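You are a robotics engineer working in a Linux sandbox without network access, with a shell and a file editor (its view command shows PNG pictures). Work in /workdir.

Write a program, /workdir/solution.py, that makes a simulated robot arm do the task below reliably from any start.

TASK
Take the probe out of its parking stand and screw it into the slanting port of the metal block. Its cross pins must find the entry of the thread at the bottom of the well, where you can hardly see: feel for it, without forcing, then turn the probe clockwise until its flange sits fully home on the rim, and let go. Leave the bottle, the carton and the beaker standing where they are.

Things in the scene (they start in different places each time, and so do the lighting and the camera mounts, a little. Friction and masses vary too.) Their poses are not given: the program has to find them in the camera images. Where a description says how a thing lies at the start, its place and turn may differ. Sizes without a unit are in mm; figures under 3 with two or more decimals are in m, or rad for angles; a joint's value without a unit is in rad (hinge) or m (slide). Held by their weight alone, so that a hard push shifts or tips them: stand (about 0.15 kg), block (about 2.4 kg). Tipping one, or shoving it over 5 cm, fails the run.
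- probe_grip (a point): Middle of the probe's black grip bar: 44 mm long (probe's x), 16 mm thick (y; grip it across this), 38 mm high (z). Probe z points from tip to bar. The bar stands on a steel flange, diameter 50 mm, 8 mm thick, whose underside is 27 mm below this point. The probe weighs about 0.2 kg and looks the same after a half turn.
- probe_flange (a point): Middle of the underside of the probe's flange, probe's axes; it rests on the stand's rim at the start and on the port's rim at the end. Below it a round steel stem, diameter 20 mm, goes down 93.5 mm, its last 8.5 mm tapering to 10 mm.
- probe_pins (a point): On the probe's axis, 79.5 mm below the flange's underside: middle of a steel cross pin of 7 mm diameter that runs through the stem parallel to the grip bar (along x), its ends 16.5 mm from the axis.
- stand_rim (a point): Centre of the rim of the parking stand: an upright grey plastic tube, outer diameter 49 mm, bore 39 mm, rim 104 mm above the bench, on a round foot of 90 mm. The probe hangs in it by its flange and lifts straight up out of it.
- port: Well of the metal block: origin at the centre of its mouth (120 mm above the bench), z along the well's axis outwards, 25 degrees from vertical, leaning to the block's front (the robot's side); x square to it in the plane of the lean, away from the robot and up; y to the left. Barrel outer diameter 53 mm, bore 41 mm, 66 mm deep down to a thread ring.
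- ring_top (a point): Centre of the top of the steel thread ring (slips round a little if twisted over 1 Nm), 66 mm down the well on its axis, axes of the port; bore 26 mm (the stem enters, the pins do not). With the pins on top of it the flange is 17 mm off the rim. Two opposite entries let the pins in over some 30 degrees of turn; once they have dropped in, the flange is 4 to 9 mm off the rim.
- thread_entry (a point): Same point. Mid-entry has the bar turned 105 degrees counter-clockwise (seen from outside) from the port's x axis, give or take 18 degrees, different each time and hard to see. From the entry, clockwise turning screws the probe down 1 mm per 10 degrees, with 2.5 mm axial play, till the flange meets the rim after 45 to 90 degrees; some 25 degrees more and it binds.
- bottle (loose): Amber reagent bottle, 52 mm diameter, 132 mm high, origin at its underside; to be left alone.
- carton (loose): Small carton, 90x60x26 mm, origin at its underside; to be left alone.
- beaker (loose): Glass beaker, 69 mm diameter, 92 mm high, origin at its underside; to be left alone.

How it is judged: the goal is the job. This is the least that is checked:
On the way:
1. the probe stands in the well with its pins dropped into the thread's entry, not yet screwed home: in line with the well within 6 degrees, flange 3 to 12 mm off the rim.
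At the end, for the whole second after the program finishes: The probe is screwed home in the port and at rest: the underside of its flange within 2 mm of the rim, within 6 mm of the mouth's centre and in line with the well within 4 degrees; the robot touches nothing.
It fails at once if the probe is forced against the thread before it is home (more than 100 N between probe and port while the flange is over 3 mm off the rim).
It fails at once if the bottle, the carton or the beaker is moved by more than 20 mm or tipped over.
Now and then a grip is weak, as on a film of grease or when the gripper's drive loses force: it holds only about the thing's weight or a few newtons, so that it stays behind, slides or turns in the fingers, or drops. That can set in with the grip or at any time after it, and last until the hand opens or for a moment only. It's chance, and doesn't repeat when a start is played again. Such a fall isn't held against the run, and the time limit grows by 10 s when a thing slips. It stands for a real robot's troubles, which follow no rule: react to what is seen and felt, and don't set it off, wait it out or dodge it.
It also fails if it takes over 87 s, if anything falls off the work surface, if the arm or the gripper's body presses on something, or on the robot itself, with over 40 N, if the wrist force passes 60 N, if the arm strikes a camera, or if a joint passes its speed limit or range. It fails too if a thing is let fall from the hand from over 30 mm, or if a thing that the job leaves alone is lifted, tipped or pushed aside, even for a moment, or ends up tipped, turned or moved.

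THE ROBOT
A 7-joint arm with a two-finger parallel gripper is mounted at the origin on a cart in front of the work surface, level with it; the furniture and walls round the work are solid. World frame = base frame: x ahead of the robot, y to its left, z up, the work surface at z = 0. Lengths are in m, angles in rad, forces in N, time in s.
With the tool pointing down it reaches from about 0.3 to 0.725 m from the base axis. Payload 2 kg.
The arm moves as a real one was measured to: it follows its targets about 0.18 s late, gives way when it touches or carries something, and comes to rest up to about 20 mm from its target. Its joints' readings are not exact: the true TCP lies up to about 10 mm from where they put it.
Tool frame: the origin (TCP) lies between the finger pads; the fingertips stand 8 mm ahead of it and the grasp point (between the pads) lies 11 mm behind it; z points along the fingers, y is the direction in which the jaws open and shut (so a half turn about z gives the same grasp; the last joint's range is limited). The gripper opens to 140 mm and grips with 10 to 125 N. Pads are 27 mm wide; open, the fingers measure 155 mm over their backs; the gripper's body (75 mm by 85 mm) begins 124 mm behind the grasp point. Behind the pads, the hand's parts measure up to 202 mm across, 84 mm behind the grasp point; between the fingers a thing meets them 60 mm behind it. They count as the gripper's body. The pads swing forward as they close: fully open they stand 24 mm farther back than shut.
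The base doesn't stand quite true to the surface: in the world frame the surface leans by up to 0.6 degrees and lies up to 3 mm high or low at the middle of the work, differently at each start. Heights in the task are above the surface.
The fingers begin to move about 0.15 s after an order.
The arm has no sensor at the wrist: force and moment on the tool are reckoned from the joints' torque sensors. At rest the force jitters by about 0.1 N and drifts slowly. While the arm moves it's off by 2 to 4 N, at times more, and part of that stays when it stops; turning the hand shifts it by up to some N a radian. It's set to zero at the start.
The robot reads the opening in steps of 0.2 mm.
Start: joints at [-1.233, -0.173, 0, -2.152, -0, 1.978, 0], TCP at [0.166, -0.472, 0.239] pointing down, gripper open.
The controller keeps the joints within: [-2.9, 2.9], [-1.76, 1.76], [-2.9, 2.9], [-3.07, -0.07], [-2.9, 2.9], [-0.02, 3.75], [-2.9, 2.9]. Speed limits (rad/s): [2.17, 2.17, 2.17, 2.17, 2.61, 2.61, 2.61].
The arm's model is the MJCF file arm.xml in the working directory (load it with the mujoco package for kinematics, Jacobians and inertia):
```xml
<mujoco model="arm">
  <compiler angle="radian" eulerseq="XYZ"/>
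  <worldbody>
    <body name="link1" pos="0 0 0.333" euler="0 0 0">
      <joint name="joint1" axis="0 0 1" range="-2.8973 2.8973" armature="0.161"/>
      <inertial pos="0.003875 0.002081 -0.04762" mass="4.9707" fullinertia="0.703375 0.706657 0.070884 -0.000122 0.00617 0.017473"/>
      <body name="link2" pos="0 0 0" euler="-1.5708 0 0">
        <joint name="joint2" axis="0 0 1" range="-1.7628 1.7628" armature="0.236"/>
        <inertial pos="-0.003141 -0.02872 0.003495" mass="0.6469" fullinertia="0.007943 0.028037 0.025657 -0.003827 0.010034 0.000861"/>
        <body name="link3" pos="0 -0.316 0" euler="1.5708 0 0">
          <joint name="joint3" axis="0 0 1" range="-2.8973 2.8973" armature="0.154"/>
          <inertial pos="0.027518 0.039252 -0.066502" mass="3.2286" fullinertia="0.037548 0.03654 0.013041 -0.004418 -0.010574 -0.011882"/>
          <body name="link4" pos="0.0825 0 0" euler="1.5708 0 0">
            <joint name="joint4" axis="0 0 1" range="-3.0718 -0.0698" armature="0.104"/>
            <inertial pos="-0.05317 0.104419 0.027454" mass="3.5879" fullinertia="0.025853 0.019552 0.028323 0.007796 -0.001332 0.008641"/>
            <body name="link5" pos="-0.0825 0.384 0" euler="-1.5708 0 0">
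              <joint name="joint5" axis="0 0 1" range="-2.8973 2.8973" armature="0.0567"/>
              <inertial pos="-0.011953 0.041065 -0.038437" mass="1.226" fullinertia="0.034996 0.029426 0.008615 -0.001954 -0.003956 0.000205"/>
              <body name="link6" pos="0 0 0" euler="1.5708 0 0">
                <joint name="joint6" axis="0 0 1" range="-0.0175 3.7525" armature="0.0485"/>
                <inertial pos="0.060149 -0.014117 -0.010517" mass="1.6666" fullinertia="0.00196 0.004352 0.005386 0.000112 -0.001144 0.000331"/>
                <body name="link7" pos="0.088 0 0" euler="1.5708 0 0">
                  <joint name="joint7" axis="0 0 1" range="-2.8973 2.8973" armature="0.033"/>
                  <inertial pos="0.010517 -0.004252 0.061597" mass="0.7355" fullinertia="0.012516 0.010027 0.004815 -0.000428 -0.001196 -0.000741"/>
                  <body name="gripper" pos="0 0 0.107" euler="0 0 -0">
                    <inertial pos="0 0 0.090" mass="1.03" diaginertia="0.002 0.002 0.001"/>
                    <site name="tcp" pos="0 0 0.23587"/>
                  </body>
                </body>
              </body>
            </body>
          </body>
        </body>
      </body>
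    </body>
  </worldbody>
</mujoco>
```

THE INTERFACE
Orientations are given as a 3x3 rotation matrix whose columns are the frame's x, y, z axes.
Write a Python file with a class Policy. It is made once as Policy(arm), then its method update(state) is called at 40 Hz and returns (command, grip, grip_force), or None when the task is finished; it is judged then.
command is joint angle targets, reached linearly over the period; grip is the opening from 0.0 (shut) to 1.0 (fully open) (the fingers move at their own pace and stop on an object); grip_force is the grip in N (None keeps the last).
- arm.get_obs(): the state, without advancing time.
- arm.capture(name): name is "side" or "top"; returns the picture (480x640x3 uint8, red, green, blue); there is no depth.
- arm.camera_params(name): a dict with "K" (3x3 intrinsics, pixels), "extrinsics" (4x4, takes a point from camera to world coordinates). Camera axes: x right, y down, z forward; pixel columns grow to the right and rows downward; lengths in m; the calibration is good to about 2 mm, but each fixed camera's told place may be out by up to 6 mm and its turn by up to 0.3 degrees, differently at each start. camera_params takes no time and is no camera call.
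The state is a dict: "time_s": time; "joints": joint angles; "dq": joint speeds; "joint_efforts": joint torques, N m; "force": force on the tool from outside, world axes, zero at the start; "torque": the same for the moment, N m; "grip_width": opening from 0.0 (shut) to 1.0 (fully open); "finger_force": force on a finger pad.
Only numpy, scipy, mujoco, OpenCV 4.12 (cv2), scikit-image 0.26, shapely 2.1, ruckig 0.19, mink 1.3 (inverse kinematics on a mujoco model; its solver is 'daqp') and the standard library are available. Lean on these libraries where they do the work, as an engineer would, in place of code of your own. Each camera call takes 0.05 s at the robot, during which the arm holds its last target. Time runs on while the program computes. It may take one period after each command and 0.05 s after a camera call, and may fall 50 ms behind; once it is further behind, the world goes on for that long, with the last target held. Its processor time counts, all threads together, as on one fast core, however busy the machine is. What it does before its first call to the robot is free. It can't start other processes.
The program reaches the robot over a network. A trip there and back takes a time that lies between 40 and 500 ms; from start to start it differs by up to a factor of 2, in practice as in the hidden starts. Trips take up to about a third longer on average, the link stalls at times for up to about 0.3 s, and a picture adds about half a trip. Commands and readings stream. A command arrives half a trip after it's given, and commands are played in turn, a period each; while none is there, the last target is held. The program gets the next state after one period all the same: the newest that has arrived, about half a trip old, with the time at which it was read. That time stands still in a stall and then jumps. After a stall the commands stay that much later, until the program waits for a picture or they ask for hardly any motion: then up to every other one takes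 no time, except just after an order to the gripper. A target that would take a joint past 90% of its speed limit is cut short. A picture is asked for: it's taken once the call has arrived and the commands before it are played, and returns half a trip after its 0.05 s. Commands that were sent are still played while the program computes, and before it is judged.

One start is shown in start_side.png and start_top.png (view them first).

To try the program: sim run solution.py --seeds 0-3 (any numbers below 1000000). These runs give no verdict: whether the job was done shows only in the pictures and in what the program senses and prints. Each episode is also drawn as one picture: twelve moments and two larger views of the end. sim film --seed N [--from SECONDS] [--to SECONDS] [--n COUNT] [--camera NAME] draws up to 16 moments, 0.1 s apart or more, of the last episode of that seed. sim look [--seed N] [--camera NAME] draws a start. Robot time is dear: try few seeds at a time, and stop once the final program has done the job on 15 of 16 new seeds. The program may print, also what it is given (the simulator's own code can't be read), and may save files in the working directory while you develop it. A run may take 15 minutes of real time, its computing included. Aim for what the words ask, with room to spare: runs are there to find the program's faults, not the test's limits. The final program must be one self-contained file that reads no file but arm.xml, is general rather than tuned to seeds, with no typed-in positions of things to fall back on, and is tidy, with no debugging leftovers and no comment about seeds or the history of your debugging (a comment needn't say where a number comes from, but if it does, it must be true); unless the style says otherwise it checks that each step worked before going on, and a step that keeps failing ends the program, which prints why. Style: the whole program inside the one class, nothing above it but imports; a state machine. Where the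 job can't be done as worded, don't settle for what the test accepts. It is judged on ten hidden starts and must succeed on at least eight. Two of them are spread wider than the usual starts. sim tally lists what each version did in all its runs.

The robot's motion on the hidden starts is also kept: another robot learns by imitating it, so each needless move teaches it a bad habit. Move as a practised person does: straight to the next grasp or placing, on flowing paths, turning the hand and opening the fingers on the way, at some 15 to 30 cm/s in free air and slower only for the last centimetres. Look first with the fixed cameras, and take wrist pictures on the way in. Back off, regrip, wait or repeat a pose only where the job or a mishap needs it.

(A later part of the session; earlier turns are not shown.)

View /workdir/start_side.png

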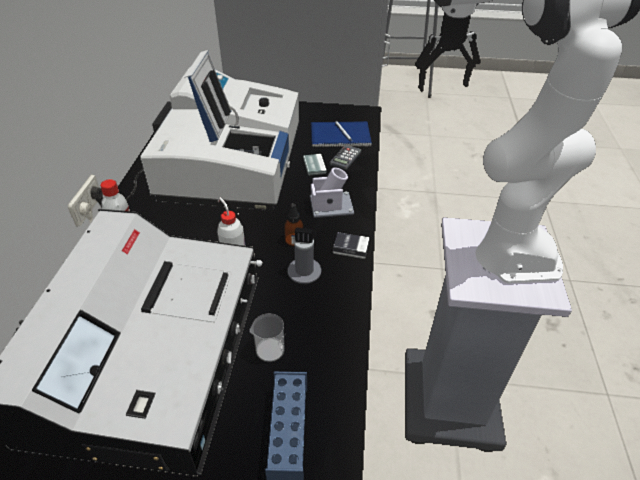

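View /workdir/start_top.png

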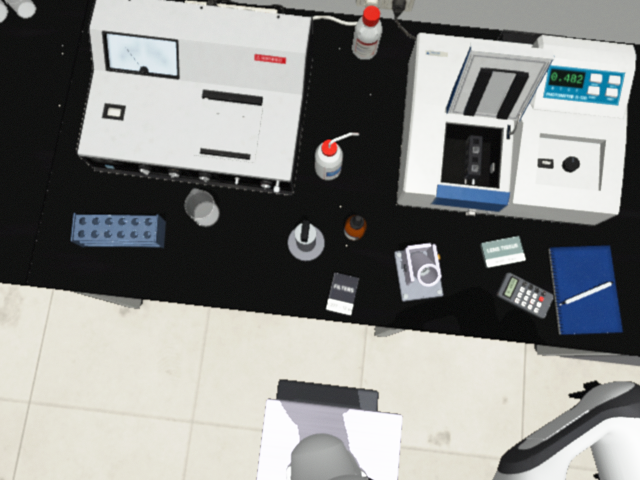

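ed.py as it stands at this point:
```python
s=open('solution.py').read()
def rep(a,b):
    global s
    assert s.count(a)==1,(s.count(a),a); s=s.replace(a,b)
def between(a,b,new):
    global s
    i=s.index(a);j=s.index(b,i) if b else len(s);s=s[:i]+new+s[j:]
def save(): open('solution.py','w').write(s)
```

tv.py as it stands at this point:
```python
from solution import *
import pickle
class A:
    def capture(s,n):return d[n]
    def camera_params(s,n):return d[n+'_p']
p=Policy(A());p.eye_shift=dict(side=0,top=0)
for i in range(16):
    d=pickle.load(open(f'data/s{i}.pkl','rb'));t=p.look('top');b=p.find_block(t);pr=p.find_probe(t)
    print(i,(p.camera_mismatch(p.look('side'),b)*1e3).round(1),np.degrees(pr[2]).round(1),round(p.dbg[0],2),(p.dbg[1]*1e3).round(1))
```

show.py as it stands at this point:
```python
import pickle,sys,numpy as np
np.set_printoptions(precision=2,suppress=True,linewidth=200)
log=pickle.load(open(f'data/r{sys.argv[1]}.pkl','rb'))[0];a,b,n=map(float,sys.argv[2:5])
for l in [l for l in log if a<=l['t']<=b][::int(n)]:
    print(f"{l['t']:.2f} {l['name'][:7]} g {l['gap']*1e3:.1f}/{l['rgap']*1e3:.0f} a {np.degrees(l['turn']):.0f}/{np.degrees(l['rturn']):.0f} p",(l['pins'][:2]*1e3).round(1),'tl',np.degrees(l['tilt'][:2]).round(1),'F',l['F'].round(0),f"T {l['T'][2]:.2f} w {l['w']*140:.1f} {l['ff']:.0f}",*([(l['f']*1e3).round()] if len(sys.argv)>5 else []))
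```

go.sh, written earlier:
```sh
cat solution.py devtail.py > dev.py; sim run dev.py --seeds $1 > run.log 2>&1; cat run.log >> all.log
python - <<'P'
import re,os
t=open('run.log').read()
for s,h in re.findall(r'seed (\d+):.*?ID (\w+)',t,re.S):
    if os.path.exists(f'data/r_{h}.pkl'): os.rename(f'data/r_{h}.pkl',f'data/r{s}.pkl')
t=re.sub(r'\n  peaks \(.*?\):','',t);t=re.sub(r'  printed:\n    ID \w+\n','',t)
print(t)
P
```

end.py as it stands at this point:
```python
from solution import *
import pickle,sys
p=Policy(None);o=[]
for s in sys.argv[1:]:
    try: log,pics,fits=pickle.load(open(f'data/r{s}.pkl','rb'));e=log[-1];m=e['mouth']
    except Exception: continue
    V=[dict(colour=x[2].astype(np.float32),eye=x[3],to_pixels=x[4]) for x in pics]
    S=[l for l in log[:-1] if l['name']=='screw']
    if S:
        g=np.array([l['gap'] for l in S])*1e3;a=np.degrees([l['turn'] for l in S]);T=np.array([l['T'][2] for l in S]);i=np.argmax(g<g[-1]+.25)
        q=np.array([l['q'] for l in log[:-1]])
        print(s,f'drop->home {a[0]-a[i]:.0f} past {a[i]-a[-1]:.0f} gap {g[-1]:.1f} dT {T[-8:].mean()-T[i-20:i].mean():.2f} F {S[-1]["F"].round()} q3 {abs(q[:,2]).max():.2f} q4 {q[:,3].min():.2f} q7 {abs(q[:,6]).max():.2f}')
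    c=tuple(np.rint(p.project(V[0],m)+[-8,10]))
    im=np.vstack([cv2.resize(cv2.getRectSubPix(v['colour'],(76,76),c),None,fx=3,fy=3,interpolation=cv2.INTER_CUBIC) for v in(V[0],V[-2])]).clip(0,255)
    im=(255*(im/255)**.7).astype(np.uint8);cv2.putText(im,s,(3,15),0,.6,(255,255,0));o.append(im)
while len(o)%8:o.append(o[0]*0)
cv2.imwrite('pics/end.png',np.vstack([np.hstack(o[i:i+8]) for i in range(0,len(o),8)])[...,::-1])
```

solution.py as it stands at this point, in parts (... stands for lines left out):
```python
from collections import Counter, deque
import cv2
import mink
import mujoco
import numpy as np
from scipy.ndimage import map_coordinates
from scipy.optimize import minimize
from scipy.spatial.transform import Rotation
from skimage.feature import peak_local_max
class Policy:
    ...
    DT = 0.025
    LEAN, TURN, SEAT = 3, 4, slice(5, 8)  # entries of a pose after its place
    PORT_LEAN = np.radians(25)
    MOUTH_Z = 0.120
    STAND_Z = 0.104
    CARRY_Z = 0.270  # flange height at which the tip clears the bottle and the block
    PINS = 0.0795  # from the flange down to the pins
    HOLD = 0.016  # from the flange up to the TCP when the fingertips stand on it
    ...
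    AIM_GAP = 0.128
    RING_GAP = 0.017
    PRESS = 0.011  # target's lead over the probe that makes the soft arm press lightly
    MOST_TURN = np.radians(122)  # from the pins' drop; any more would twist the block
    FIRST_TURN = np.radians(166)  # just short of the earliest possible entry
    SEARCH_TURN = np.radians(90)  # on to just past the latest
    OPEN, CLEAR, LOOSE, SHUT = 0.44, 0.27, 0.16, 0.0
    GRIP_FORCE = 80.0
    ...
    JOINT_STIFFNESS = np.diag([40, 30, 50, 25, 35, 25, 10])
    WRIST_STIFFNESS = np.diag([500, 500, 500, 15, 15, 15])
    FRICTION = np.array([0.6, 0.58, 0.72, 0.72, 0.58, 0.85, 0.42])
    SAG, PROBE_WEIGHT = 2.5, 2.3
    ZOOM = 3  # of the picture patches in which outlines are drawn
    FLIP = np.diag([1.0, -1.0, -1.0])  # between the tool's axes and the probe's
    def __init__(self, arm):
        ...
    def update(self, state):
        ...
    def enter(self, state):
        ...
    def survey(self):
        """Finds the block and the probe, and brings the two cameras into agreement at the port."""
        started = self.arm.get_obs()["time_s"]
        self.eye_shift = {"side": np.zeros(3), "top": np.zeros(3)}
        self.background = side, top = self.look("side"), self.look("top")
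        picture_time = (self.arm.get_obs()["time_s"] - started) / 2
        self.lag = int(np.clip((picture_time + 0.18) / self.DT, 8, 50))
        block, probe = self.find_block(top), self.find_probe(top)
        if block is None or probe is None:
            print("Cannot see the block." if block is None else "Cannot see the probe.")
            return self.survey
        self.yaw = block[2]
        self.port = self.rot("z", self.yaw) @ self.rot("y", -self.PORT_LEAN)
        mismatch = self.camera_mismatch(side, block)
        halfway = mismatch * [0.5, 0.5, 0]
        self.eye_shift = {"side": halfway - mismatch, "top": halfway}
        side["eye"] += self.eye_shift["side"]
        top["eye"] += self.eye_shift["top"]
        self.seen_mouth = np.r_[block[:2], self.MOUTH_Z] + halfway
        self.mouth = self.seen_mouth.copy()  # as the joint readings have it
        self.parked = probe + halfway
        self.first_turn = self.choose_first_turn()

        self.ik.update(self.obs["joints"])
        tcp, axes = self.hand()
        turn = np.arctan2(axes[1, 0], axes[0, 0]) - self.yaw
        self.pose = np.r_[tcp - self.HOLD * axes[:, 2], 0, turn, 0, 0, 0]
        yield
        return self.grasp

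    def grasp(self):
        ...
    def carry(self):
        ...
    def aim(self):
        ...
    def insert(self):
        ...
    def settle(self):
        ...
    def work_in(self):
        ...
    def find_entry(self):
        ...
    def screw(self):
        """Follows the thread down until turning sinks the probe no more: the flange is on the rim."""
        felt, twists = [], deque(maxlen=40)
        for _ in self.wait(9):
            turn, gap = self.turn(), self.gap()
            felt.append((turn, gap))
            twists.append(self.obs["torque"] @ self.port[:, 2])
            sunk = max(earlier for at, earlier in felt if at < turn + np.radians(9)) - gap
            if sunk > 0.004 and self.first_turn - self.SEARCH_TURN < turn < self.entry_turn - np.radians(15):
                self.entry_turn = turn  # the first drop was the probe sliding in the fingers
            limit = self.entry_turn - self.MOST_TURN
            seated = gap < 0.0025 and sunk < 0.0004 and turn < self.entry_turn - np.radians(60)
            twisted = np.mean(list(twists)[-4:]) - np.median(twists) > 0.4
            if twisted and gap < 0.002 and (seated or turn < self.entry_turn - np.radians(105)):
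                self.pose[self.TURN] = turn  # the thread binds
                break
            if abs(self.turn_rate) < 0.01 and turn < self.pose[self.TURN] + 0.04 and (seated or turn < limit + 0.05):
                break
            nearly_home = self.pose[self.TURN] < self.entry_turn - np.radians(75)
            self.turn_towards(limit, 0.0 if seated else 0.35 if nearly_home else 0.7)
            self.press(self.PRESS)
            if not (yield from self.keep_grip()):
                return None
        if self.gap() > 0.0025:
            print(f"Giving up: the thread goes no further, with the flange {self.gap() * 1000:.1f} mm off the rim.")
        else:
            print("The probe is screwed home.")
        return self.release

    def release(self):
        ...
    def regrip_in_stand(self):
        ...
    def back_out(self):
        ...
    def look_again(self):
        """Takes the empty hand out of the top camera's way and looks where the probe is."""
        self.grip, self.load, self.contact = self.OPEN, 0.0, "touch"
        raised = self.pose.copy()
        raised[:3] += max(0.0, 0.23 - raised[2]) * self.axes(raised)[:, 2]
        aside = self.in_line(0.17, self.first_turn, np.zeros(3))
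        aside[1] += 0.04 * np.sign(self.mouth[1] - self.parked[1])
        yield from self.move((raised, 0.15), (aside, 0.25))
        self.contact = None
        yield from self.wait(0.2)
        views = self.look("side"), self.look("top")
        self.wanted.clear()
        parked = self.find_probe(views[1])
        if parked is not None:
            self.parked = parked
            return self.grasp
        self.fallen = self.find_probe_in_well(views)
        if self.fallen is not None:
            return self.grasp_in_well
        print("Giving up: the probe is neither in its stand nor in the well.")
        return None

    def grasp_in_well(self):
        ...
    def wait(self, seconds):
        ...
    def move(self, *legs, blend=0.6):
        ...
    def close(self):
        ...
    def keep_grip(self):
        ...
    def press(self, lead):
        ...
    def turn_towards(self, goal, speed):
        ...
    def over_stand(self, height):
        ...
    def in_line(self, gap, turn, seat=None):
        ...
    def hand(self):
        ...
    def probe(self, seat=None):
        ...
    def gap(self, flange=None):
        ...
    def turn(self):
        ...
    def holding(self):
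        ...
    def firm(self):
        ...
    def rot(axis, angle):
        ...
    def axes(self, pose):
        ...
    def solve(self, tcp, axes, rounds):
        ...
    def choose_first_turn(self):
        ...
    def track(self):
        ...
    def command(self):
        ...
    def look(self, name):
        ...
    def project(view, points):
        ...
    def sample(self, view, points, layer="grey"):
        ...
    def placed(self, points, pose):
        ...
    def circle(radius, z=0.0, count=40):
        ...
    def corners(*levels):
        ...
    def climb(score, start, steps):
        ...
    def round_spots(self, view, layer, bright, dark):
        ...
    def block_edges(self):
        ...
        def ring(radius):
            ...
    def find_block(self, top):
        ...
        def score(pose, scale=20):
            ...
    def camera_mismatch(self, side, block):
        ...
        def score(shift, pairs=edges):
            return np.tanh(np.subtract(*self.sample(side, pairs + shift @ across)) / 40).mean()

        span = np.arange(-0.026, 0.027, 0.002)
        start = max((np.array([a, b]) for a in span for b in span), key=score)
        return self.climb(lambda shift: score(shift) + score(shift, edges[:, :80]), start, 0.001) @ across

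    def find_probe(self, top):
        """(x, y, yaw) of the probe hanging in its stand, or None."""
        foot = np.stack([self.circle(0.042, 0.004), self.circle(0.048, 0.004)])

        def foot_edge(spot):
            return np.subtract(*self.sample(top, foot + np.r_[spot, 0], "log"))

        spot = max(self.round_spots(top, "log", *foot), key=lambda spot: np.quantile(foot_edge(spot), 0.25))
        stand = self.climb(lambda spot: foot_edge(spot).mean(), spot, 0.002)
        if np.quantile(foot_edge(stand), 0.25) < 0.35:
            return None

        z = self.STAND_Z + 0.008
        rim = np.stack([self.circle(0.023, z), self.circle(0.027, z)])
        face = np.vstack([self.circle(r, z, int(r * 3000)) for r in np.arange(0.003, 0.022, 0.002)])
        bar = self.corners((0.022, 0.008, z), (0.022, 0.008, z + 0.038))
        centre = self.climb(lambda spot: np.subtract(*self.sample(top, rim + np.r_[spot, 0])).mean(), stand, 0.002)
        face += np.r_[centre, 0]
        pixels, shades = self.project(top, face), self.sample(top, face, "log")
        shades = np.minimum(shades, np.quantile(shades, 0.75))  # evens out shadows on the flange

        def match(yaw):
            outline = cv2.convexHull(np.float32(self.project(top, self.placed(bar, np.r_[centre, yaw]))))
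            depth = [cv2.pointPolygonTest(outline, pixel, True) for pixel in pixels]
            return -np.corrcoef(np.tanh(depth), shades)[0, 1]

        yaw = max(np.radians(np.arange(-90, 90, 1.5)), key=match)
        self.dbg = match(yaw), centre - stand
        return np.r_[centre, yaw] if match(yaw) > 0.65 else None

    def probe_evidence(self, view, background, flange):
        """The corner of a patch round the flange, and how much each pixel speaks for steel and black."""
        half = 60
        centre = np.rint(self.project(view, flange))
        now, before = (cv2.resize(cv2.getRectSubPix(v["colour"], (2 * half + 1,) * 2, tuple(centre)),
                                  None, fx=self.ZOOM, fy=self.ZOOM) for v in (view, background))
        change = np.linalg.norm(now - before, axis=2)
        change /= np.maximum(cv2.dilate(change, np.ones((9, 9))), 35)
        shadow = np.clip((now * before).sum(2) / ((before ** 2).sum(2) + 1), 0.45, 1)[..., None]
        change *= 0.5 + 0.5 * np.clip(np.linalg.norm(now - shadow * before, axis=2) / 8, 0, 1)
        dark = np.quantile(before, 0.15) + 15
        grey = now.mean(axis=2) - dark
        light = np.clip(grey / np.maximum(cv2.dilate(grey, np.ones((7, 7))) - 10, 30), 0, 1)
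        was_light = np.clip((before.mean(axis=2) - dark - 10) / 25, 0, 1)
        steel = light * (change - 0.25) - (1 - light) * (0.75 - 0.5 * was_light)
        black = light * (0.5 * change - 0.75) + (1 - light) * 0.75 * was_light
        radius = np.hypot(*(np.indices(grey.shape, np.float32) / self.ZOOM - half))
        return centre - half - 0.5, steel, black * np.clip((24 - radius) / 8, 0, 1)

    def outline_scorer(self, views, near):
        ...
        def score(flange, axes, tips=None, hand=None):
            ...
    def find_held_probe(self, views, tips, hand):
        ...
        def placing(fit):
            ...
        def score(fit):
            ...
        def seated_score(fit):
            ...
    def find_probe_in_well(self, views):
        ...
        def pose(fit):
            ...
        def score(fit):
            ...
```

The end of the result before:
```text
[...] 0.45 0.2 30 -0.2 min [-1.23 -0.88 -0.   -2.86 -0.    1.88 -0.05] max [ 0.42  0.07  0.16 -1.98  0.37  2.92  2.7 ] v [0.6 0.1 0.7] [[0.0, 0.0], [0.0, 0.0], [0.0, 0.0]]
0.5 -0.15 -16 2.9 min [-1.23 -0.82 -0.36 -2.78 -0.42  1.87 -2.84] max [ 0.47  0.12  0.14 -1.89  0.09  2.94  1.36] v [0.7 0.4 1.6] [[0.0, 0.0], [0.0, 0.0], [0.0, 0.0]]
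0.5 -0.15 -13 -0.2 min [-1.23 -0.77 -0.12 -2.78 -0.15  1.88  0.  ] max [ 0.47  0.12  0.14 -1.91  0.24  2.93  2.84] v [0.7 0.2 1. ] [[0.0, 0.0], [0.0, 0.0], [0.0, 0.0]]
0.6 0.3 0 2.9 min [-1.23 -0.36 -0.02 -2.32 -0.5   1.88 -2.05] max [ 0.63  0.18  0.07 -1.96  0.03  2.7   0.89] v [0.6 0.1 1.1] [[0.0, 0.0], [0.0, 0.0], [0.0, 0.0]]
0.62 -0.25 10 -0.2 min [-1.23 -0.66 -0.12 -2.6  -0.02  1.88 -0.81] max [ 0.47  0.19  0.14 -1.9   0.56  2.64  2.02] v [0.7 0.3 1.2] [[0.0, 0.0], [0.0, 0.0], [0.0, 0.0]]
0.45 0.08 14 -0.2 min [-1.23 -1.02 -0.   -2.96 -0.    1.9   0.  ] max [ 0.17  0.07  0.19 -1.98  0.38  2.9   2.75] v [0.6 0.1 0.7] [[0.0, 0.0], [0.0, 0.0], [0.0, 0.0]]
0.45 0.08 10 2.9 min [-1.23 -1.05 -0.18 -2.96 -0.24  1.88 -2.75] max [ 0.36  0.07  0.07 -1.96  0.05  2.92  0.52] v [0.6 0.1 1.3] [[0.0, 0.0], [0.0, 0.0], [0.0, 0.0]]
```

```bash
cd /workdir; python - <<'E'
from ed import *
rep('        shades = np.minimum(shades, np.quantile(shades, 0.75))  # evens out shadows on the flange\n','')
between("        def match(yaw):","    def probe_evidence",'''        def depth_in_bar(yaw):
            outline = cv2.convexHull(np.float32(self.project(top, self.placed(bar, np.r_[centre, yaw]))))
            return np.array([cv2.pointPolygonTest(outline, pixel, True) for pixel in pixels])

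        yaw = min(np.radians(np.arange(-90, 90, 1.5)),
                  key=lambda yaw: np.corrcoef(np.tanh(depth_in_bar(yaw)), shades)[0, 1])
        depth = depth_in_bar(yaw)
        contrast = np.quantile(shades[depth < -1], 0.2) - np.quantile(shades[depth > 1], 0.8)
        self.dbg = contrast, centre - stand
        return np.r_[centre, yaw] if contrast > 0.3 else None

''')
save()
E
python tv.py | sed 's/.*\] \(.*\) \[.*/\1/' | tr '\n' ';'; python ext.py | grep empty | cut -c1-50
```

```text
39.0 1.18;-34.5 1.47;18.0 0.53;1.5 1.04;1.5 1.35;-21.0 1.04;-31.5 1.24;-36.0 1.28;-33.0 1.19;-28.5 1.26;15.0 1.29;4.5 1.25;-42.0 1.38;-28.5 1.16;21.0 1.36;4.5 0.99;empty None (np.float32(-0.06400061), array([-0.001
empty None (np.float32(0.27171564), array([-0.0026
empty None (np.float32(0.10756779), array([-7.9118
empty None (np.float32(-0.06603527), array([-0.002
empty None (np.float32(0.2458477), array([-0.00159
empty None (np.float32(0.0644331), array([-0.00018
empty None (np.float32(0.1415267), array([-0.00258
empty None (np.float32(-0.056310177), array([0.001
empty None (np.float32(0.20214033), array([-0.0016
empty None (np.float32(0.24290133), array([-0.0011
empty None (np.float32(0.015563965), array([-0.001
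empty None (np.float32(-0.095936775), array([-0.00
```

```bash
cd /workdir; python - <<'E'
from ed import *
import ed,re
rep("def find_probe(self, top):","def find_probe(self, top, least_contrast):")
rep('"""(x, y, yaw) of the probe hanging in its stand, or None."""','"""(x, y, yaw) of the probe in its stand; None without a stand, or a dark bar on a bright flange."""')
rep("contrast > 0.3 else","contrast > least_contrast else")
rep("self.find_probe(top)","self.find_probe(top, least_contrast=0.0)")
rep("self.find_probe(views[1])","self.find_probe(views[1], least_contrast=0.38)  # the stand may be empty now")
ed.s=re.sub(r'\n *self\.(dbg|drawn)[^\n]*','',ed.s)
rep('print("The probe is screwed home.")','print(f"The probe is screwed home, {np.degrees(self.entry_turn - self.turn()):.0f} degrees past the entry "\n                  f"and {(self.RING_GAP - self.gap()) * 1000:.1f} mm below its rest on the ring.")')
save()
t=open('devtail.py').read()
t=re.sub(r"\(s\.dbg\[0\].*?\]\} h","(f[1]*1e3).round()} h",t).replace("s.dbg","r");open('devtail.py','w').write(t)
E
grep -n "fit {" devtail.py; sed -n 1,400p solution.py; sh go.sh 20 | tee /tmp/o; grep -q Traceback /tmp/o || sh go.sh 21-27 | grep -v drawn
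cat > seat.py <<'E'
from solution import *
import pickle,sys
p=Policy(None)
for s in sys.argv[1:]:
    log,pics,fits=pickle.load(open(f'data/r{s}.pkl','rb'));e=log[-1]
    V=[dict(colour=x[2].astype(np.float32),eye=x[3],to_pixels=x[4]) for x in pics];p.background=V[:2]
    o=p.outline_scorer(V[-2:],e['mouth']);A=e['port']@p.rot('z',e['turn'])
    f=lambda x:o(e['mouth']+e['port']@x,A).sum();x=max((p.climb(f,np.array(a),.002) for a in([0,0,0.],[-.003,0,.003])),key=f);print(s,'flange in port axes',(x*1e3).round(1))
E
python end.py 20 21 22 23 24 25 26 27; python seat.py 5 20 21 22 23 24 25 26 27
```

```text
22:        f=super().find_held_probe(*a); s.fits.append((len(s.pics),a[1:],f)); s.line.append(f'(fit {None if f is None else (f[1]*1e3).round()} h {s.height_error*1e3:.0f} lag {s.lag})'); return f
from collections import Counter, deque

import cv2
import mink
import mujoco
import numpy as np
from scipy.ndimage import map_coordinates
from scipy.optimize import minimize
from scipy.spatial.transform import Rotation
from skimage.feature import peak_local_max


class Policy:
    """Takes the probe from its stand and screws it into the block's port.

    A state machine: survey -> grasp -> carry -> aim -> insert -> find_entry -> screw -> release,
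    with further states for mishaps. Each state is a generator that yields once per control
    period and returns the next state.

    The states steer `pose`, the wanted pose of the probe in the hand: the place of its flange,
    its lean and its turn (both in the block's axes), and how it sits between the fingers
    (shift along the bar, pitch about the jaws' axis, slide out along the fingers).
    """

    DT = 0.025
    LEAN, TURN, SEAT = 3, 4, slice(5, 8)  # entries of a pose after its place

    PORT_LEAN = np.radians(25)
    MOUTH_Z = 0.120
    STAND_Z = 0.104
    CARRY_Z = 0.270  # flange height at which the tip clears the bottle and the block
    PINS = 0.0795  # from the flange down to the pins
    HOLD = 0.016  # from the flange up to the TCP when the fingertips stand on it

    # A gap is the flange's height over the port's rim, along the well.
    AIM_GAP = 0.128
    RING_GAP = 0.017
    PRESS = 0.011  # target's lead over the probe that makes the soft arm press lightly
    MOST_TURN = np.radians(122)  # from the pins' drop; any more would twist the block
    FIRST_TURN = np.radians(166)  # just short of the earliest possible entry
    SEARCH_TURN = np.radians(90)  # on to just past the latest

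    OPEN, CLEAR, LOOSE, SHUT = 0.44, 0.27, 0.16, 0.0
    GRIP_FORCE = 80.0

    # Approximate model of the arm's compliance, for cancelling friction and sag.
    JOINT_STIFFNESS = np.diag([40, 30, 50, 25, 35, 25, 10])
    WRIST_STIFFNESS = np.diag([500, 500, 500, 15, 15, 15])
    FRICTION = np.array([0.6, 0.58, 0.72, 0.72, 0.58, 0.85, 0.42])
    SAG, PROBE_WEIGHT = 2.5, 2.3
    ZOOM = 3  # of the picture patches in which outlines are drawn
    FLIP = np.diag([1.0, -1.0, -1.0])  # between the tool's axes and the probe's

    def __init__(self, arm):
        cv2.setNumThreads(1)
        self.arm = arm
        self.model = mujoco.MjModel.from_xml_path("arm.xml")
        self.data = mujoco.MjData(self.model)
        self.ik = mink.Configuration(self.model)
        self.tool_task = mink.FrameTask("tcp", "site", 1.0, 0.5, lm_damping=1.0)
        self.posture_task = mink.PostureTask(self.model, [0, 0, 0.004, 0, 0, 0, 0.001])
        self.posture_task.set_target(np.zeros(7))
        self.limits = [mink.ConfigurationLimit(self.model, gain=0.2, min_distance_from_limits=0.06)]
        self.grip = 1.0
        self.load = 0.0
        self.weak_for = 0.0
        self.contact = None  # None in free air, else "touch" or "well"
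        self.trim = np.zeros(6)
        self.sliding = np.zeros(7)
        self.wanted = deque(maxlen=80)
        self.visits = Counter()
        self.running = self.survey()

    def update(self, state):
        self.obs = state
        while True:
            try:
                next(self.running)
                return self.command(), self.grip, self.GRIP_FORCE
            except StopIteration as ended:
                if not self.enter(ended.value):
                    return None

    def enter(self, state):
        """Starts the next state; False if there is none or it has been tried too often."""
        if state is None:
            return False
        self.visits[state.__name__] += 1
        if self.visits[state.__name__] > 6:
            print(f"Giving up: step '{state.__name__}' keeps failing.")
            return False
        self.running = state()
        return True

    # ------------------------------------------------------------------ states

    def survey(self):
        """Finds the block and the probe, and brings the two cameras into agreement at the port."""
        started = self.arm.get_obs()["time_s"]
        self.eye_shift = {"side": np.zeros(3), "top": np.zeros(3)}
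        self.background = side, top = self.look("side"), self.look("top")
        picture_time = (self.arm.get_obs()["time_s"] - started) / 2
        self.lag = int(np.clip((picture_time + 0.18) / self.DT, 8, 50))
        block, probe = self.find_block(top), self.find_probe(top, least_contrast=0.0)
        if block is None or probe is None:
            print("Cannot see the block." if block is None else "Cannot see the probe.")
            return self.survey
        self.yaw = block[2]
        self.port = self.rot("z", self.yaw) @ self.rot("y", -self.PORT_LEAN)
        mismatch = self.camera_mismatch(side, block)
        halfway = mismatch * [0.5, 0.5, 0]
        self.eye_shift = {"side": halfway - mismatch, "top": halfway}
        side["eye"] += self.eye_shift["side"]
        top["eye"] += self.eye_shift["top"]
        self.seen_mouth = np.r_[block[:2], self.MOUTH_Z] + halfway
        self.mouth = self.seen_mouth.copy()  # as the joint readings have it
        self.parked = probe + halfway
        self.first_turn = self.choose_first_turn()

        self.ik.update(self.obs["joints"])
        tcp, axes = self.hand()
        turn = np.arctan2(axes[1, 0], axes[0, 0]) - self.yaw
        self.pose = np.r_[tcp - self.HOLD * axes[:, 2], 0, turn, 0, 0, 0]
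        yield
        return self.grasp

    def grasp(self):
        """Straddles the bar, lands the fingertips on the flange and grips."""
        self.grip, self.load, self.contact = self.OPEN, 0.0, None
        for _ in self.move((self.over_stand(0.205), 0.28), (self.over_stand(0.155), 0.14),
                           (self.over_stand(self.STAND_Z - 0.012), 0.055)):
            if self.pose[2] < self.STAND_Z + 0.022:
                self.grip, self.contact = self.LOOSE, "touch"
            yield
        if not (yield from self.close()):
            return self.look_again
        self.height_error = self.probe()[0][2] - self.STAND_Z
        if abs(self.height_error) > 0.02:
            print("The fingers did not reach the flange.")
            return self.look_again
        return self.carry

    def carry(self):
        """Lifts the probe out and brings it in line with the well, its tip short of the mouth."""
        self.load = self.PROBE_WEIGHT
        for _ in self.move((self.over_stand(self.CARRY_Z), 0.2), (self.in_line(0.16, self.first_turn), 0.26),
                           (self.in_line(self.AIM_GAP, self.first_turn), 0.1)):
            if self.pose[2] > self.CARRY_Z - 0.02:
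                self.contact = None
            if not self.holding():
                print("The probe slipped out of the hand.")
                in_stand = self.probe()[0][2] < self.STAND_Z + 0.11
                return self.grasp if in_stand and self.visits["grasp"] < 3 else self.look_again
            if not self.firm() and self.pose[2] < self.STAND_Z + 0.06:
                print("The grip is weak: gripping anew.")
                return self.regrip_in_stand
            yield
        return self.aim

    def aim(self):
        """Sights the held probe against the port, which takes out the arm's and cameras' errors."""
        yield from self.wait(0.2)
        views = self.look("side"), self.look("top")
        self.obs = self.arm.get_obs()
        self.wanted.clear()
        if not self.holding():
            print("The probe slipped out of the hand.")
            return self.look_again
        tcp, hand = self.hand()
        tips = tcp - self.HOLD * hand[:, 2]
        fit = self.find_held_probe(views, tips - [0, 0, self.height_error / 2], hand)
        if fit is None:
            print("Cannot see the probe in the hand.")
            return self.aim
        seen_pins, self.seat = fit
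        flange, axes = self.probe(self.seat)
        self.mouth = self.seen_mouth + flange - self.PINS * axes[:, 2] - seen_pins
        self.aimed_mouth = self.mouth.copy()
        return self.insert

    def insert(self):
        """Lowers the probe down the well, stopping short if it meets resistance."""
        legs = [(self.in_line(self.RING_GAP - self.PRESS, self.first_turn, self.seat), 0.038)]
        if self.gap(self.pose[:3]) > 0.09:  # still outside: line up on the way
            legs.insert(0, (self.in_line(0.106, self.first_turn, self.seat), 0.05))
        free = self.obs["force"] @ self.port[:, 2]
        for _ in self.move(*legs, blend=0.4):
            if self.gap() < 0.03:
                self.contact = "well"
            if not self.holding() or self.obs["force"] @ self.port[:, 2] - free > 8:
                break
            yield
        return self.settle

    def settle(self):
        """Presses lightly until the probe stops, and checks that its pins rest on the thread ring."""
        start = mark = self.gap()
        since = self.obs["time_s"]
        for _ in self.wait(6):
            if not self.holding():
                print("The probe slipped out of the hand.")
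                return self.look_again
            gap = self.gap()
            self.contact = "well" if gap < 0.03 else "touch"
            if 0.045 < gap < start - 0.006:  # it only grazed the mouth
                return self.insert
            if abs(gap - mark) > 0.0005:
                mark, since = gap, self.obs["time_s"]
            still, lead = self.obs["time_s"] - since, gap - self.gap(self.pose[:3])
            if still > (0.2 if gap < 0.024 else 0.7) and lead > 0.8 * self.PRESS:
                break
            if lead < self.PRESS or still > 0.1:
                self.press(self.PRESS)
            yield
        shift, _, slide = self.seat
        if slide > 0.003 and self.gap() < self.RING_GAP - slide / 2:
            print("The probe has slid back against the fingertips.")
            self.seat = np.array([shift, 0, 0])
            return self.insert
        if self.gap() > self.RING_GAP + 0.008:
            print(f"The probe caught {self.gap() * 1000:.0f} mm above home.")
            return self.work_in
        if self.gap() < -0.03:
            print("The probe missed the well.")
            return self.back_out
        return self.find_entry

    def work_in(self):
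        """Circles a probe that has caught on an edge, pressing lightly, until it goes on."""
        caught = self.gap()
        self.contact = "touch"
        for t in np.arange(0, 4.5, self.DT):
            circling = min(0.009 * t, 0.015) * (self.port[:, :2] @ [np.cos(3.5 * t), np.sin(3.5 * t)])
            self.pose[:3] = self.mouth + circling + self.gap(self.pose[:3]) * self.port[:, 2]
            self.press(0.008)
            yield
            if self.gap() < caught - 0.005:
                self.contact = "well"
                return self.insert
        return self.back_out

    def find_entry(self):
        """Turns clockwise under light pressure until the pins drop."""
        self.contact = "well"
        self.mouth += (self.gap() - self.RING_GAP) * self.port[:, 2]
        self.turn_rate = 0.0
        felt = []
        for _ in self.wait(5):
            felt.append((self.turn(), self.gap()))
            if self.gap() < self.RING_GAP - 0.0055:
                break
            self.turn_towards(self.first_turn - self.SEARCH_TURN, 0.55)
            self.press(self.PRESS + 0.002)
            if not (yield from self.keep_grip()):
                return self.look_again
        else:
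            print("The pins did not find the thread's entry.")
            return self.back_out
        just_before = max(gap for turn, gap in felt if turn < self.turn() + 0.25)
        sudden = just_before - self.gap() > 0.0027  # if not, the pins were in the thread all along
        self.entry_turn = self.turn() if sudden else felt[0][0]
        return self.screw

    def screw(self):
        """Follows the thread down until turning sinks the probe no more: the flange is on the rim."""
        felt, twists = [], deque(maxlen=40)
        for _ in self.wait(9):
            turn, gap = self.turn(), self.gap()
            felt.append((turn, gap))
            twists.append(self.obs["torque"] @ self.port[:, 2])
            sunk = max(earlier for at, earlier in felt if at < turn + np.radians(9)) - gap
            if sunk > 0.004 and self.first_turn - self.SEARCH_TURN < turn < self.entry_turn - np.radians(15):
                self.entry_turn = turn  # the first drop was the probe sliding in the fingers
            limit = self.entry_turn - self.MOST_TURN
            seated = gap < 0.0025 and sunk < 0.0004 and turn < self.entry_turn - np.radians(60)
            twisted = np.mean(list(twists)[-4:]) - np.median(twists) > 0.4
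            if twisted and gap < 0.002 and (seated or turn < self.entry_turn - np.radians(105)):
                self.pose[self.TURN] = turn  # the thread binds
                break
            if abs(self.turn_rate) < 0.01 and turn < self.pose[self.TURN] + 0.04 and (seated or turn < limit + 0.05):
                break
            nearly_home = self.pose[self.TURN] < self.entry_turn - np.radians(75)
            self.turn_towards(limit, 0.0 if seated else 0.35 if nearly_home else 0.7)
            self.press(self.PRESS)
            if not (yield from self.keep_grip()):
                return None
        if self.gap() > 0.0025:
            print(f"Giving up: the thread goes no further, with the flange {self.gap() * 1000:.1f} mm off the rim.")
        else:
            print(f"The probe is screwed home, {np.degrees(self.entry_turn - self.turn()):.0f} degrees past the entry "
                  f"and {(self.RING_GAP - self.gap()) * 1000:.1f} mm below its rest on the ring.")
        return self.release

    def release(self):
        """Eases off, lets go and withdraws along the well's axis."""
        self.contact = "touch"
        home, turn = self.gap(), self.pose[self.TURN]
        for _ in self.move((self.in_line(home + 0.003, turn), 0.035), (self.in_line(home + 0.075, turn), 0.15),
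                           blend=0.4):
            if self.gap(self.pose[:3]) > home - 0.006:
                self.grip, self.load = self.OPEN, 0.0
            yield
        yield from self.wait(0.2)

    def regrip_in_stand(self):
        """Sets the probe back on the stand's rim and grips it anew."""
        yield from self.move((self.over_stand(self.STAND_Z + self.height_error - 0.01), 0.1), blend=0.4)
        self.grip = self.CLEAR
        yield from self.wait(0.5)
        return self.carry if (yield from self.close()) else self.look_again

    def back_out(self):
        """Draws the probe out of the well for a new sighting."""
        self.contact = "touch"
        resting = self.obs["force"] @ self.port[:, 2]
        for _ in self.move((self.in_line(self.gap() + 0.002, self.first_turn), 0.03),
                           (self.in_line(self.AIM_GAP, self.first_turn), 0.05)):
            if resting - self.obs["force"] @ self.port[:, 2] > 25:
                print("Giving up: the probe is stuck in the well.")
                return self.release
            yield
        self.contact = None
        return self.aim

    def look_again(self):
        """Takes the empty hand out of the top camera's way and looks where the probe is."""
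        self.grip, self.load, self.contact = self.OPEN, 0.0, "touch"
        raised = self.pose.copy()
        raised[:3] += max(0.0, 0.23 - raised[2]) * self.axes(raised)[:, 2]
        aside = self.in_line(0.17, self.first_turn, np.zeros(3))
        aside[1] += 0.04 * np.sign(self.mouth[1] - self.parked[1])
        yield from self.move((raised, 0.15), (aside, 0.25))
        self.contact = None
        yield from self.wait(0.2)
        views = self.look("side"), self.look("top")
        self.wanted.clear()
        parked = self.find_probe(views[1], least_contrast=0.38)  # the stand may be empty now
        if parked is not None:
            self.parked = parked
            return self.grasp
        self.fallen = self.find_probe_in_well(views)
        if self.fallen is not None:
            return self.grasp_in_well
        print("Giving up: the probe is neither in its stand nor in the well.")
        return None

    def grasp_in_well(self):
        """Grips a probe that leans loose in the well, and stands it in line on the thread ring."""
        above, landed = self.fallen.copy(), self.fallen.copy()
        above[:3] += 0.06 * self.axes(self.fallen)[:, 2]
        landed[:3] -= 0.006 * self.axes(self.fallen)[:, 2]
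        for _ in self.move((above, 0.15), (landed, 0.05)):
            if np.linalg.norm(self.pose[:3] - landed[:3]) < 0.028:
                self.grip, self.contact = self.LOOSE, "touch"
            yield
        if not (yield from self.close()):
            return self.look_again
        self.load = self.PROBE_WEIGHT
        return self.back_out

    # ------------------------------------------------------------------ pieces of states

    def wait(self, seconds):
        yield from range(round(seconds / self.DT))

    def move(self, *legs, blend=0.6):
        """Runs through (pose, speed) legs, with the start, corners and end rounded off."""
        poses = np.array([self.pose] + [pose for pose, _ in legs])
        spans = [max(np.linalg.norm(step[:3]) / speed, np.abs(step[3:]).max() / 1.4, self.DT)
                 for step, (_, speed) in zip(np.diff(poses, axis=0), legs)]
        knots = np.cumsum([0] + spans)
        window = np.hanning(round(blend / self.DT) + 2)[1:-1]
        times = np.arange(2 - len(window), knots[-1] / self.DT + len(window)) * self.DT
        path = [np.convolve(np.interp(times, knots, entry), window / window.sum(), "valid")
                for entry in poses.T]
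        for self.pose in np.transpose(path):
            yield

    def close(self):
        """Shuts the fingers, anew if they grip weakly; True once they hold the bar firmly."""
        for _ in range(3):
            self.grip = self.SHUT
            for _ in self.wait(self.lag * self.DT + 0.7):
                yield
                if self.holding() and self.firm():
                    return True
            if not self.holding():
                break
            self.grip = self.CLEAR
            yield from self.wait(0.5)
        print("No firm grip on the bar.")
        return False

    def keep_grip(self):
        """Passes one period in the well, or grips anew if the grip stays weak; False if that fails."""
        self.weak_for = 0.0 if self.firm() and self.holding() else self.weak_for + self.DT
        yield
        if self.weak_for < 0.3:
            return True
        print("The grip is weak: gripping anew.")
seed 20: ran (23.42 s, 0.62 s of it while the program computed) {'wrist_N': 14.63, 'joint_speed': 0.5}
    The probe is screwed home, 107 degrees past the entry and 22.8 mm below its rest on the ring.
    grasp@0.8 carry@5.0 <WEAK 6.1> <ok 8.8> aim@9.2 (fit [4. 0. 0.] h 6 lag 18) insert@10.1 settle@13.9 find_entry@14.2 (ring 17.8) screw@16.3 (drop 115) release@19.9 (gap -5.8 turn 4 tilt 0.1 lat [14.8  5.9]) end@21.4
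seed 20 drawn, picture: /workdir/pics/film_50_20.png
1 run

seed 21: ran (22.45 s, 0.53 s of it while the program computed) {'wrist_N': 13.62, 'joint_speed': 0.61}
    The probe is screwed home, 87 degrees past the entry and 16.2 mm below its rest on the ring.
    grasp@0.8 carry@6.1 aim@9.3 (fit [2. 0. 0.] h 4 lag 19) insert@10.3 settle@14.1 find_entry@14.3 (ring 19.4) screw@16.4 (drop 116) release@18.9 (gap 0.8 turn 29 tilt 0.4 lat [4.  3.3]) end@20.3
seed 22: ran (23.97 s, 0.55 s of it while the program computed) {'wrist_N': 12.41, 'joint_speed': 0.46}
    The probe is screwed home, 98 degrees past the entry and 16.2 mm below its rest on the ring.
    grasp@1.0 carry@5.3 aim@9.4 (fit [-3.  0.  0.] h 2 lag 23) insert@10.8 settle@14.6 find_entry@14.9 (ring 19.6) screw@16.9 (drop 121) release@20.0 (gap 0.8 turn 24 tilt 0.5 lat [4.5 4.6]) end@21.5
seed 23: ran (25.52 s, 0.62 s of it while the program computed) {'wrist_N': 15.25, 'joint_speed': 0.62}
    The grip is weak: gripping anew.
    The probe is screwed home, 92 degrees past the entry and 16.2 mm below its rest on the ring.
    grasp@0.9 carry@6.0 <WEAK 6.2> regrip_in_stand@6.3 <ok 6.8> <WEAK 7.3> carry@8.0 <ok 8.0> aim@12.0 (fit [-3.  0.  0.] h 4 lag 20) insert@13.2 settle@17.0 find_entry@17.2 (ring 20.0) screw@19.1 (drop 124) release@21.8 (gap 0.8 turn 32 tilt 0.3 lat [3.7 3.6]) end@23.3
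seed 24: ran (23.07 s, 0.61 s of it while the program computed) {'wrist_N': 11.09, 'joint_speed': 0.34}
    The probe is screwed home, 93 degrees past the entry and 16.2 mm below its rest on the ring.
    grasp@1.0 carry@5.1 aim@8.7 (fit [7. 0. 0.] h 2 lag 23) insert@9.8 settle@13.7 find_entry@13.9 (ring 17.7) screw@16.3 (drop 107) release@19.1 (gap 0.8 turn 14 tilt 0.2 lat [3.5 2.8]) end@20.6
seed 25: ran (22.54 s, 0.63 s of it while the program computed) {'wrist_N': 12.87, 'joint_speed': 0.34}
    The probe is screwed home, 106 degrees past the entry and 16.2 mm below its rest on the ring.
    grasp@0.8 carry@6.0 aim@9.2 (fit [-7.  0.  0.] h 3 lag 18) insert@10.1 settle@13.9 find_entry@14.1 (ring 18.0) screw@15.5 (drop 140) release@18.9 (gap 0.8 turn 33 tilt 0.2 lat [5.  0.7]) end@20.4
seed 26: ran (22.73 s, 0.57 s of it while the program computed) {'wrist_N': 13.75, 'joint_speed': 0.39}
    The probe is screwed home, 104 degrees past the entry and 16.8 mm below its rest on the ring.
    grasp@0.8 carry@5.9 aim@8.9 (fit [3. 0. 0.] h 0 lag 20) insert@9.9 settle@13.8 find_entry@14.0 (ring 18.4) screw@15.7 (drop 130) release@19.1 (gap 0.2 turn 26 tilt 0.2 lat [ 7.2 -0.9]) end@20.6
seed 27: ran (21.92 s, 0.57 s of it while the program computed) {'wrist_N': 13.83, 'joint_speed': 0.38}
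    The probe is screwed home, 104 degrees past the entry and 15.9 mm below its rest on the ring.
    grasp@0.9 carry@5.2 aim@8.6 (fit [-0.  0.  0.] h 4 lag 20) insert@9.7 settle@13.5 find_entry@13.7 (ring 19.4) screw@14.9 (drop 148) release@18.2 (gap 1.1 turn 44 tilt 0.3 lat [5.1 5.1]) end@19.7
7 run

20 drop->home 104 past 7 gap -5.8 dT -0.05 F [-8. -2. 12.] q3 0.54 q4 -3.02 q7 2.64
21 drop->home 74 past 13 gap 0.8 dT -0.09 F [-2.  1.  9.] q3 0.31 q4 -2.83 q7 2.70
22 drop->home 80 past 17 gap 0.8 dT 0.34 F [-4. -1. 10.] q3 0.14 q4 -2.82 q7 2.46
23 drop->home 78 past 14 gap 0.8 dT -0.11 F [-9.  3. 11.] q3 0.38 q4 -2.78 q7 2.84
24 drop->home 79 past 14 gap 0.8 dT 0.19 F [-3. -2.  7.] q3 0.08 q4 -2.70 q7 2.00
25 drop->home 91 past 15 gap 0.8 dT 0.16 F [-3.  1. 10.] q3 0.14 q4 -2.71 q7 2.07
26 drop->home 89 past 15 gap 0.2 dT 0.18 F [-3.  4. 12.] q3 0.17 q4 -2.85 q7 1.86
27 drop->home 87 past 14 gap 1.1 dT 0.07 F [-6.  3.  9.] q3 0.09 q4 -2.66 q7 2.14
5 flange in port axes [-12.    1.4   9.5]
20 flange in port axes [-1.   4.6 -3.6]
21 flange in port axes [-12.    1.8   5.8]
22 flange in port axes [-7.6  0.1  4.3]
23 flange in port axes [-4.7 -0.9  5.1]
24 flange in port axes [ -9.6 -23.5 -27.6]
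25 flange in port axes [-12.2   2.2   6.2]
26 flange in port axes [-12.    0.8   5.5]
27 flange in port axes [-7.3 -1.2  3.9]
```

```bash
cd /workdir; cat > seat.py <<'E'
from solution import *
import pickle,sys
p=Policy(None);o=[]
for s in sys.argv[1:]:
    log,pics,fits=pickle.load(open(f'data/r{s}.pkl','rb'));e=log[-1]
    V=[dict(colour=x[2].astype(np.float32),eye=x[3],to_pixels=x[4]) for x in pics]
    m,P=e['mouth'],e['port'];c=np.rint(p.project(V[0],m+.008*P[:,2]));col=[]
    for v,rings in((V[0],[(.0265,0)]),(V[-2],[]),(V[-2],[(.025,.008)])):
        im=cv2.resize(cv2.getRectSubPix(v['colour'],(41,41),tuple(c)),None,fx=6,fy=6,interpolation=cv2.INTER_CUBIC).clip(0,255);im=(255*(im/255)**.8).astype(np.uint8)
        for r,z in rings:
            for q in (p.project(v,p.circle(r,z)@P.T+m)-c+20.5)*6-.5: cv2.circle(im,tuple(np.rint(q).astype(int).tolist()),1,(255,0,0),-1)
        col.append(im)
    cv2.putText(col[0],s,(3,15),0,.6,(255,255,0));o.append(np.vstack(col))
cv2.imwrite('pics/end.png',np.hstack(o)[...,::-1])
E
python seat.py 5 20 21 22 23 24 25 26 27; python show.py 20 13.3 21 7
```

View /workdir/pics/end.png

```text
13.31 insert g 40.2/24 a 166/166 p [0.1 1.2] tl [-0.1 -0.2] F [ 2. -4. -0.] T -0.47 w 13.4 84
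13.48 insert g 33.8/17 a 166/166 p [0.2 1.3] tl [-0.1 -0.2] F [ 3. -3.  0.] T -0.48 w 13.4 84
13.64 insert g 28.0/10 a 166/166 p [0.3 1.8] tl [-0.1 -0.2] F [ 2. -4.  1.] T -0.44 w 13.4 84
13.83 insert g 21.1/6 a 166/166 p [0.4 3.5] tl [-0.1 -0.3] F [ 3. -4.  0.] T -0.54 w 13.4 84
14.00 settle g 18.0/6 a 166/166 p [4.1 4.3] tl [-0.6 -0.5] F [-1. -6. 13.] T -0.48 w 13.4 85
14.18 find_en g 16.8/5 a 166/166 p [8.1 3.6] tl [-1.1 -0.3] F [-1. -4. 12.] T -0.43 w 13.4 85
14.36 find_en g 16.2/4 a 166/162 p [9.2 4. ] tl [-1.2 -0.2] F [-0. -5. 12.] T -0.46 w 13.4 85
14.53 find_en g 16.3/3 a 166/156 p [9.2 4.2] tl [-1.  -0.2] F [-0. -5. 10.] T -0.45 w 13.4 85
14.71 find_en g 16.3/3 a 163/151 p [9.5 4.6] tl [-0.6 -0. ] F [-1. -5. 11.] T -0.50 w 13.4 85
14.88 find_en g 15.5/3 a 159/145 p [10.8  5.1] tl [-0.4  0.1] F [-2. -6. 12.] T -0.43 w 13.4 85
15.06 find_en g 14.8/2 a 153/140 p [11.8  5.4] tl [-0.2  0.2] F [ 0. -6. 12.] T -0.65 w 13.4 85
15.22 find_en g 14.5/2 a 148/134 p [12.3  5.4] tl [-0.1  0.3] F [-0. -7. 13.] T -0.72 w 13.4 85
15.41 find_en g 14.2/2 a 143/129 p [13.1  5.2] tl [0.  0.4] F [-1. -7. 13.] T -0.65 w 13.4 85
15.58 find_en g 13.6/1 a 137/123 p [14.2  5.1] tl [0.1 0.4] F [-2. -7. 13.] T -0.67 w 13.4 85
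15.75 find_en g 13.2/1 a 132/118 p [14.9  4.9] tl [0.1 0.4] F [-1. -7. 14.] T -0.69 w 13.4 85
15.93 find_en g 12.8/0 a 126/112 p [15.6  4.8] tl [0.1 0.3] F [-1. -8. 14.] T -0.77 w 13.4 85
16.10 find_en g 12.4/-0 a 121/107 p [16.2  4.6] tl [0.1 0.3] F [-1. -8. 13.] T -0.76 w 13.4 85
16.27 screw g 11.2/-0 a 115/101 p [15.3  3.9] tl [0.3 0.3] F [-0. -8.  4.] T -0.77 w 13.4 84
16.45 screw g 4.5/-3 a 109/94 p [12.1  5.1] tl [0.7 0.1] F [ 0. -9.  2.] T -0.88 w 13.4 84
16.62 screw g 2.5/-7 a 104/87 p [13.2  5.6] tl [ 0.7 -0. ] F [-1. -9.  5.] T -0.85 w 13.4 84
16.81 screw g 1.9/-8 a 97/80 p [13.2  5.5] tl [ 0.7 -0. ] F [-2. -8.  5.] T -0.76 w 13.4 84
16.98 screw g 0.9/-9 a 90/73 p [13.9  5.3] tl [0.5 0. ] F [-4. -9.  8.] T -0.83 w 13.4 85
17.16 screw g 0.2/-10 a 83/66 p [14.   5.2] tl [0.5 0. ] F [-4. -9. 10.] T -0.70 w 13.4 85
17.33 screw g -0.4/-11 a 76/59 p [14.  5.] tl [0.4 0.1] F [-6. -9. 11.] T -0.81 w 13.4 85
17.51 screw g -1.1/-12 a 69/52 p [14.   4.9] tl [0.4 0.1] F [-8. -8. 11.] T -0.77 w 13.4 85
17.68 screw g -1.6/-12 a 62/45 p [14.   4.8] tl [0.3 0.1] F [-7. -7. 11.] T -0.66 w 13.4 85
17.86 screw g -2.4/-13 a 55/38 p [14.   4.7] tl [0.3 0.1] F [-7. -7. 11.] T -0.62 w 13.4 85
18.02 screw g -2.9/-13 a 48/32 p [13.9  4.6] tl [0.3 0.1] F [-8. -6. 11.] T -0.60 w 13.4 85
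18.20 screw g -3.6/-14 a 41/29 p [13.8  4.5] tl [0.2 0.1] F [-9. -6. 12.] T -0.56 w 13.4 85
18.38 screw g -4.2/-15 a 35/25 p [14.7  5.1] tl [0.1 0.1] F [-9. -6. 11.] T -0.57 w 13.4 85
18.55 screw g -4.6/-15 a 31/22 p [15.3  5.4] tl [-0.  0.] F [-8. -6. 12.] T -0.46 w 13.4 85
18.72 screw g -4.7/-16 a 27/18 p [15.7  5.3] tl [-0.1  0. ] F [-7. -5. 13.] T -0.33 w 13.4 85
18.90 screw g -5.0/-16 a 23/15 p [16.1  5.3] tl [-0.2  0. ] F [-7. -4. 12.] T -0.32 w 13.4 85
19.08 screw g -5.2/-16 a 20/11 p [16.4  5.6] tl [-0.2 -0. ] F [-7. -4. 12.] T -0.25 w 13.4 85
19.26 screw g -5.3/-16 a 16/8 p [16.7  5.4] tl [-0.2  0. ] F [-7. -3. 11.] T -0.22 w 13.4 85
19.43 screw g -5.5/-16 a 13/4 p [17.   5.4] tl [-0.2 -0. ] F [-7. -2. 11.] T -0.30 w 13.4 85
19.61 screw g -5.7/-17 a 9/2 p [17.2  5.4] tl [-0.2  0. ] F [-8. -1. 12.] T -0.33 w 13.4 85
19.77 screw g -5.8/-17 a 6/2 p [17.3  5.6] tl [-0.1  0. ] F [-8. -2. 11.] T -0.32 w 13.4 85
19.96 release g -5.9/-17 a 4/2 p [17.5  5.7] tl [-0.1  0. ] F [-8. -2. 12.] T -0.32 w 13.4 85
20.12 release g -5.9/-14 a 3/2 p [17.6  5.7] tl [-0.1  0. ] F [-8. -1. 12.] T -0.37 w 13.4 85
20.29 release g -6.0/-8 a 2/2 p [17.8  5.6] tl [-0.1  0. ] F [-8. -1. 12.] T -0.38 w 13.4 85
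20.48 release g -6.0/2 a 2/2 p [17.5  5.7] tl [-0. -0.] F [-7. -1. 10.] T -0.37 w 13.4 85
20.64 release g -6.2/26 a 2/2 p [15.4  5.4] tl [ 0.3 -0.1] F [-4. -2.  2.] T -0.31 w 23.4 0
20.82 release g -5.5/52 a 2/2 p [11.9  5.6] tl [ 0.8 -0.1] F [-4. -3. -0.] T -0.24 w 61.5 0
21.00 release g 6.4/68 a 2/2 p [9.2 5.3] tl [1.7 0.1] F [-5. -3. -1.] T -0.35 w 61.6 0
```

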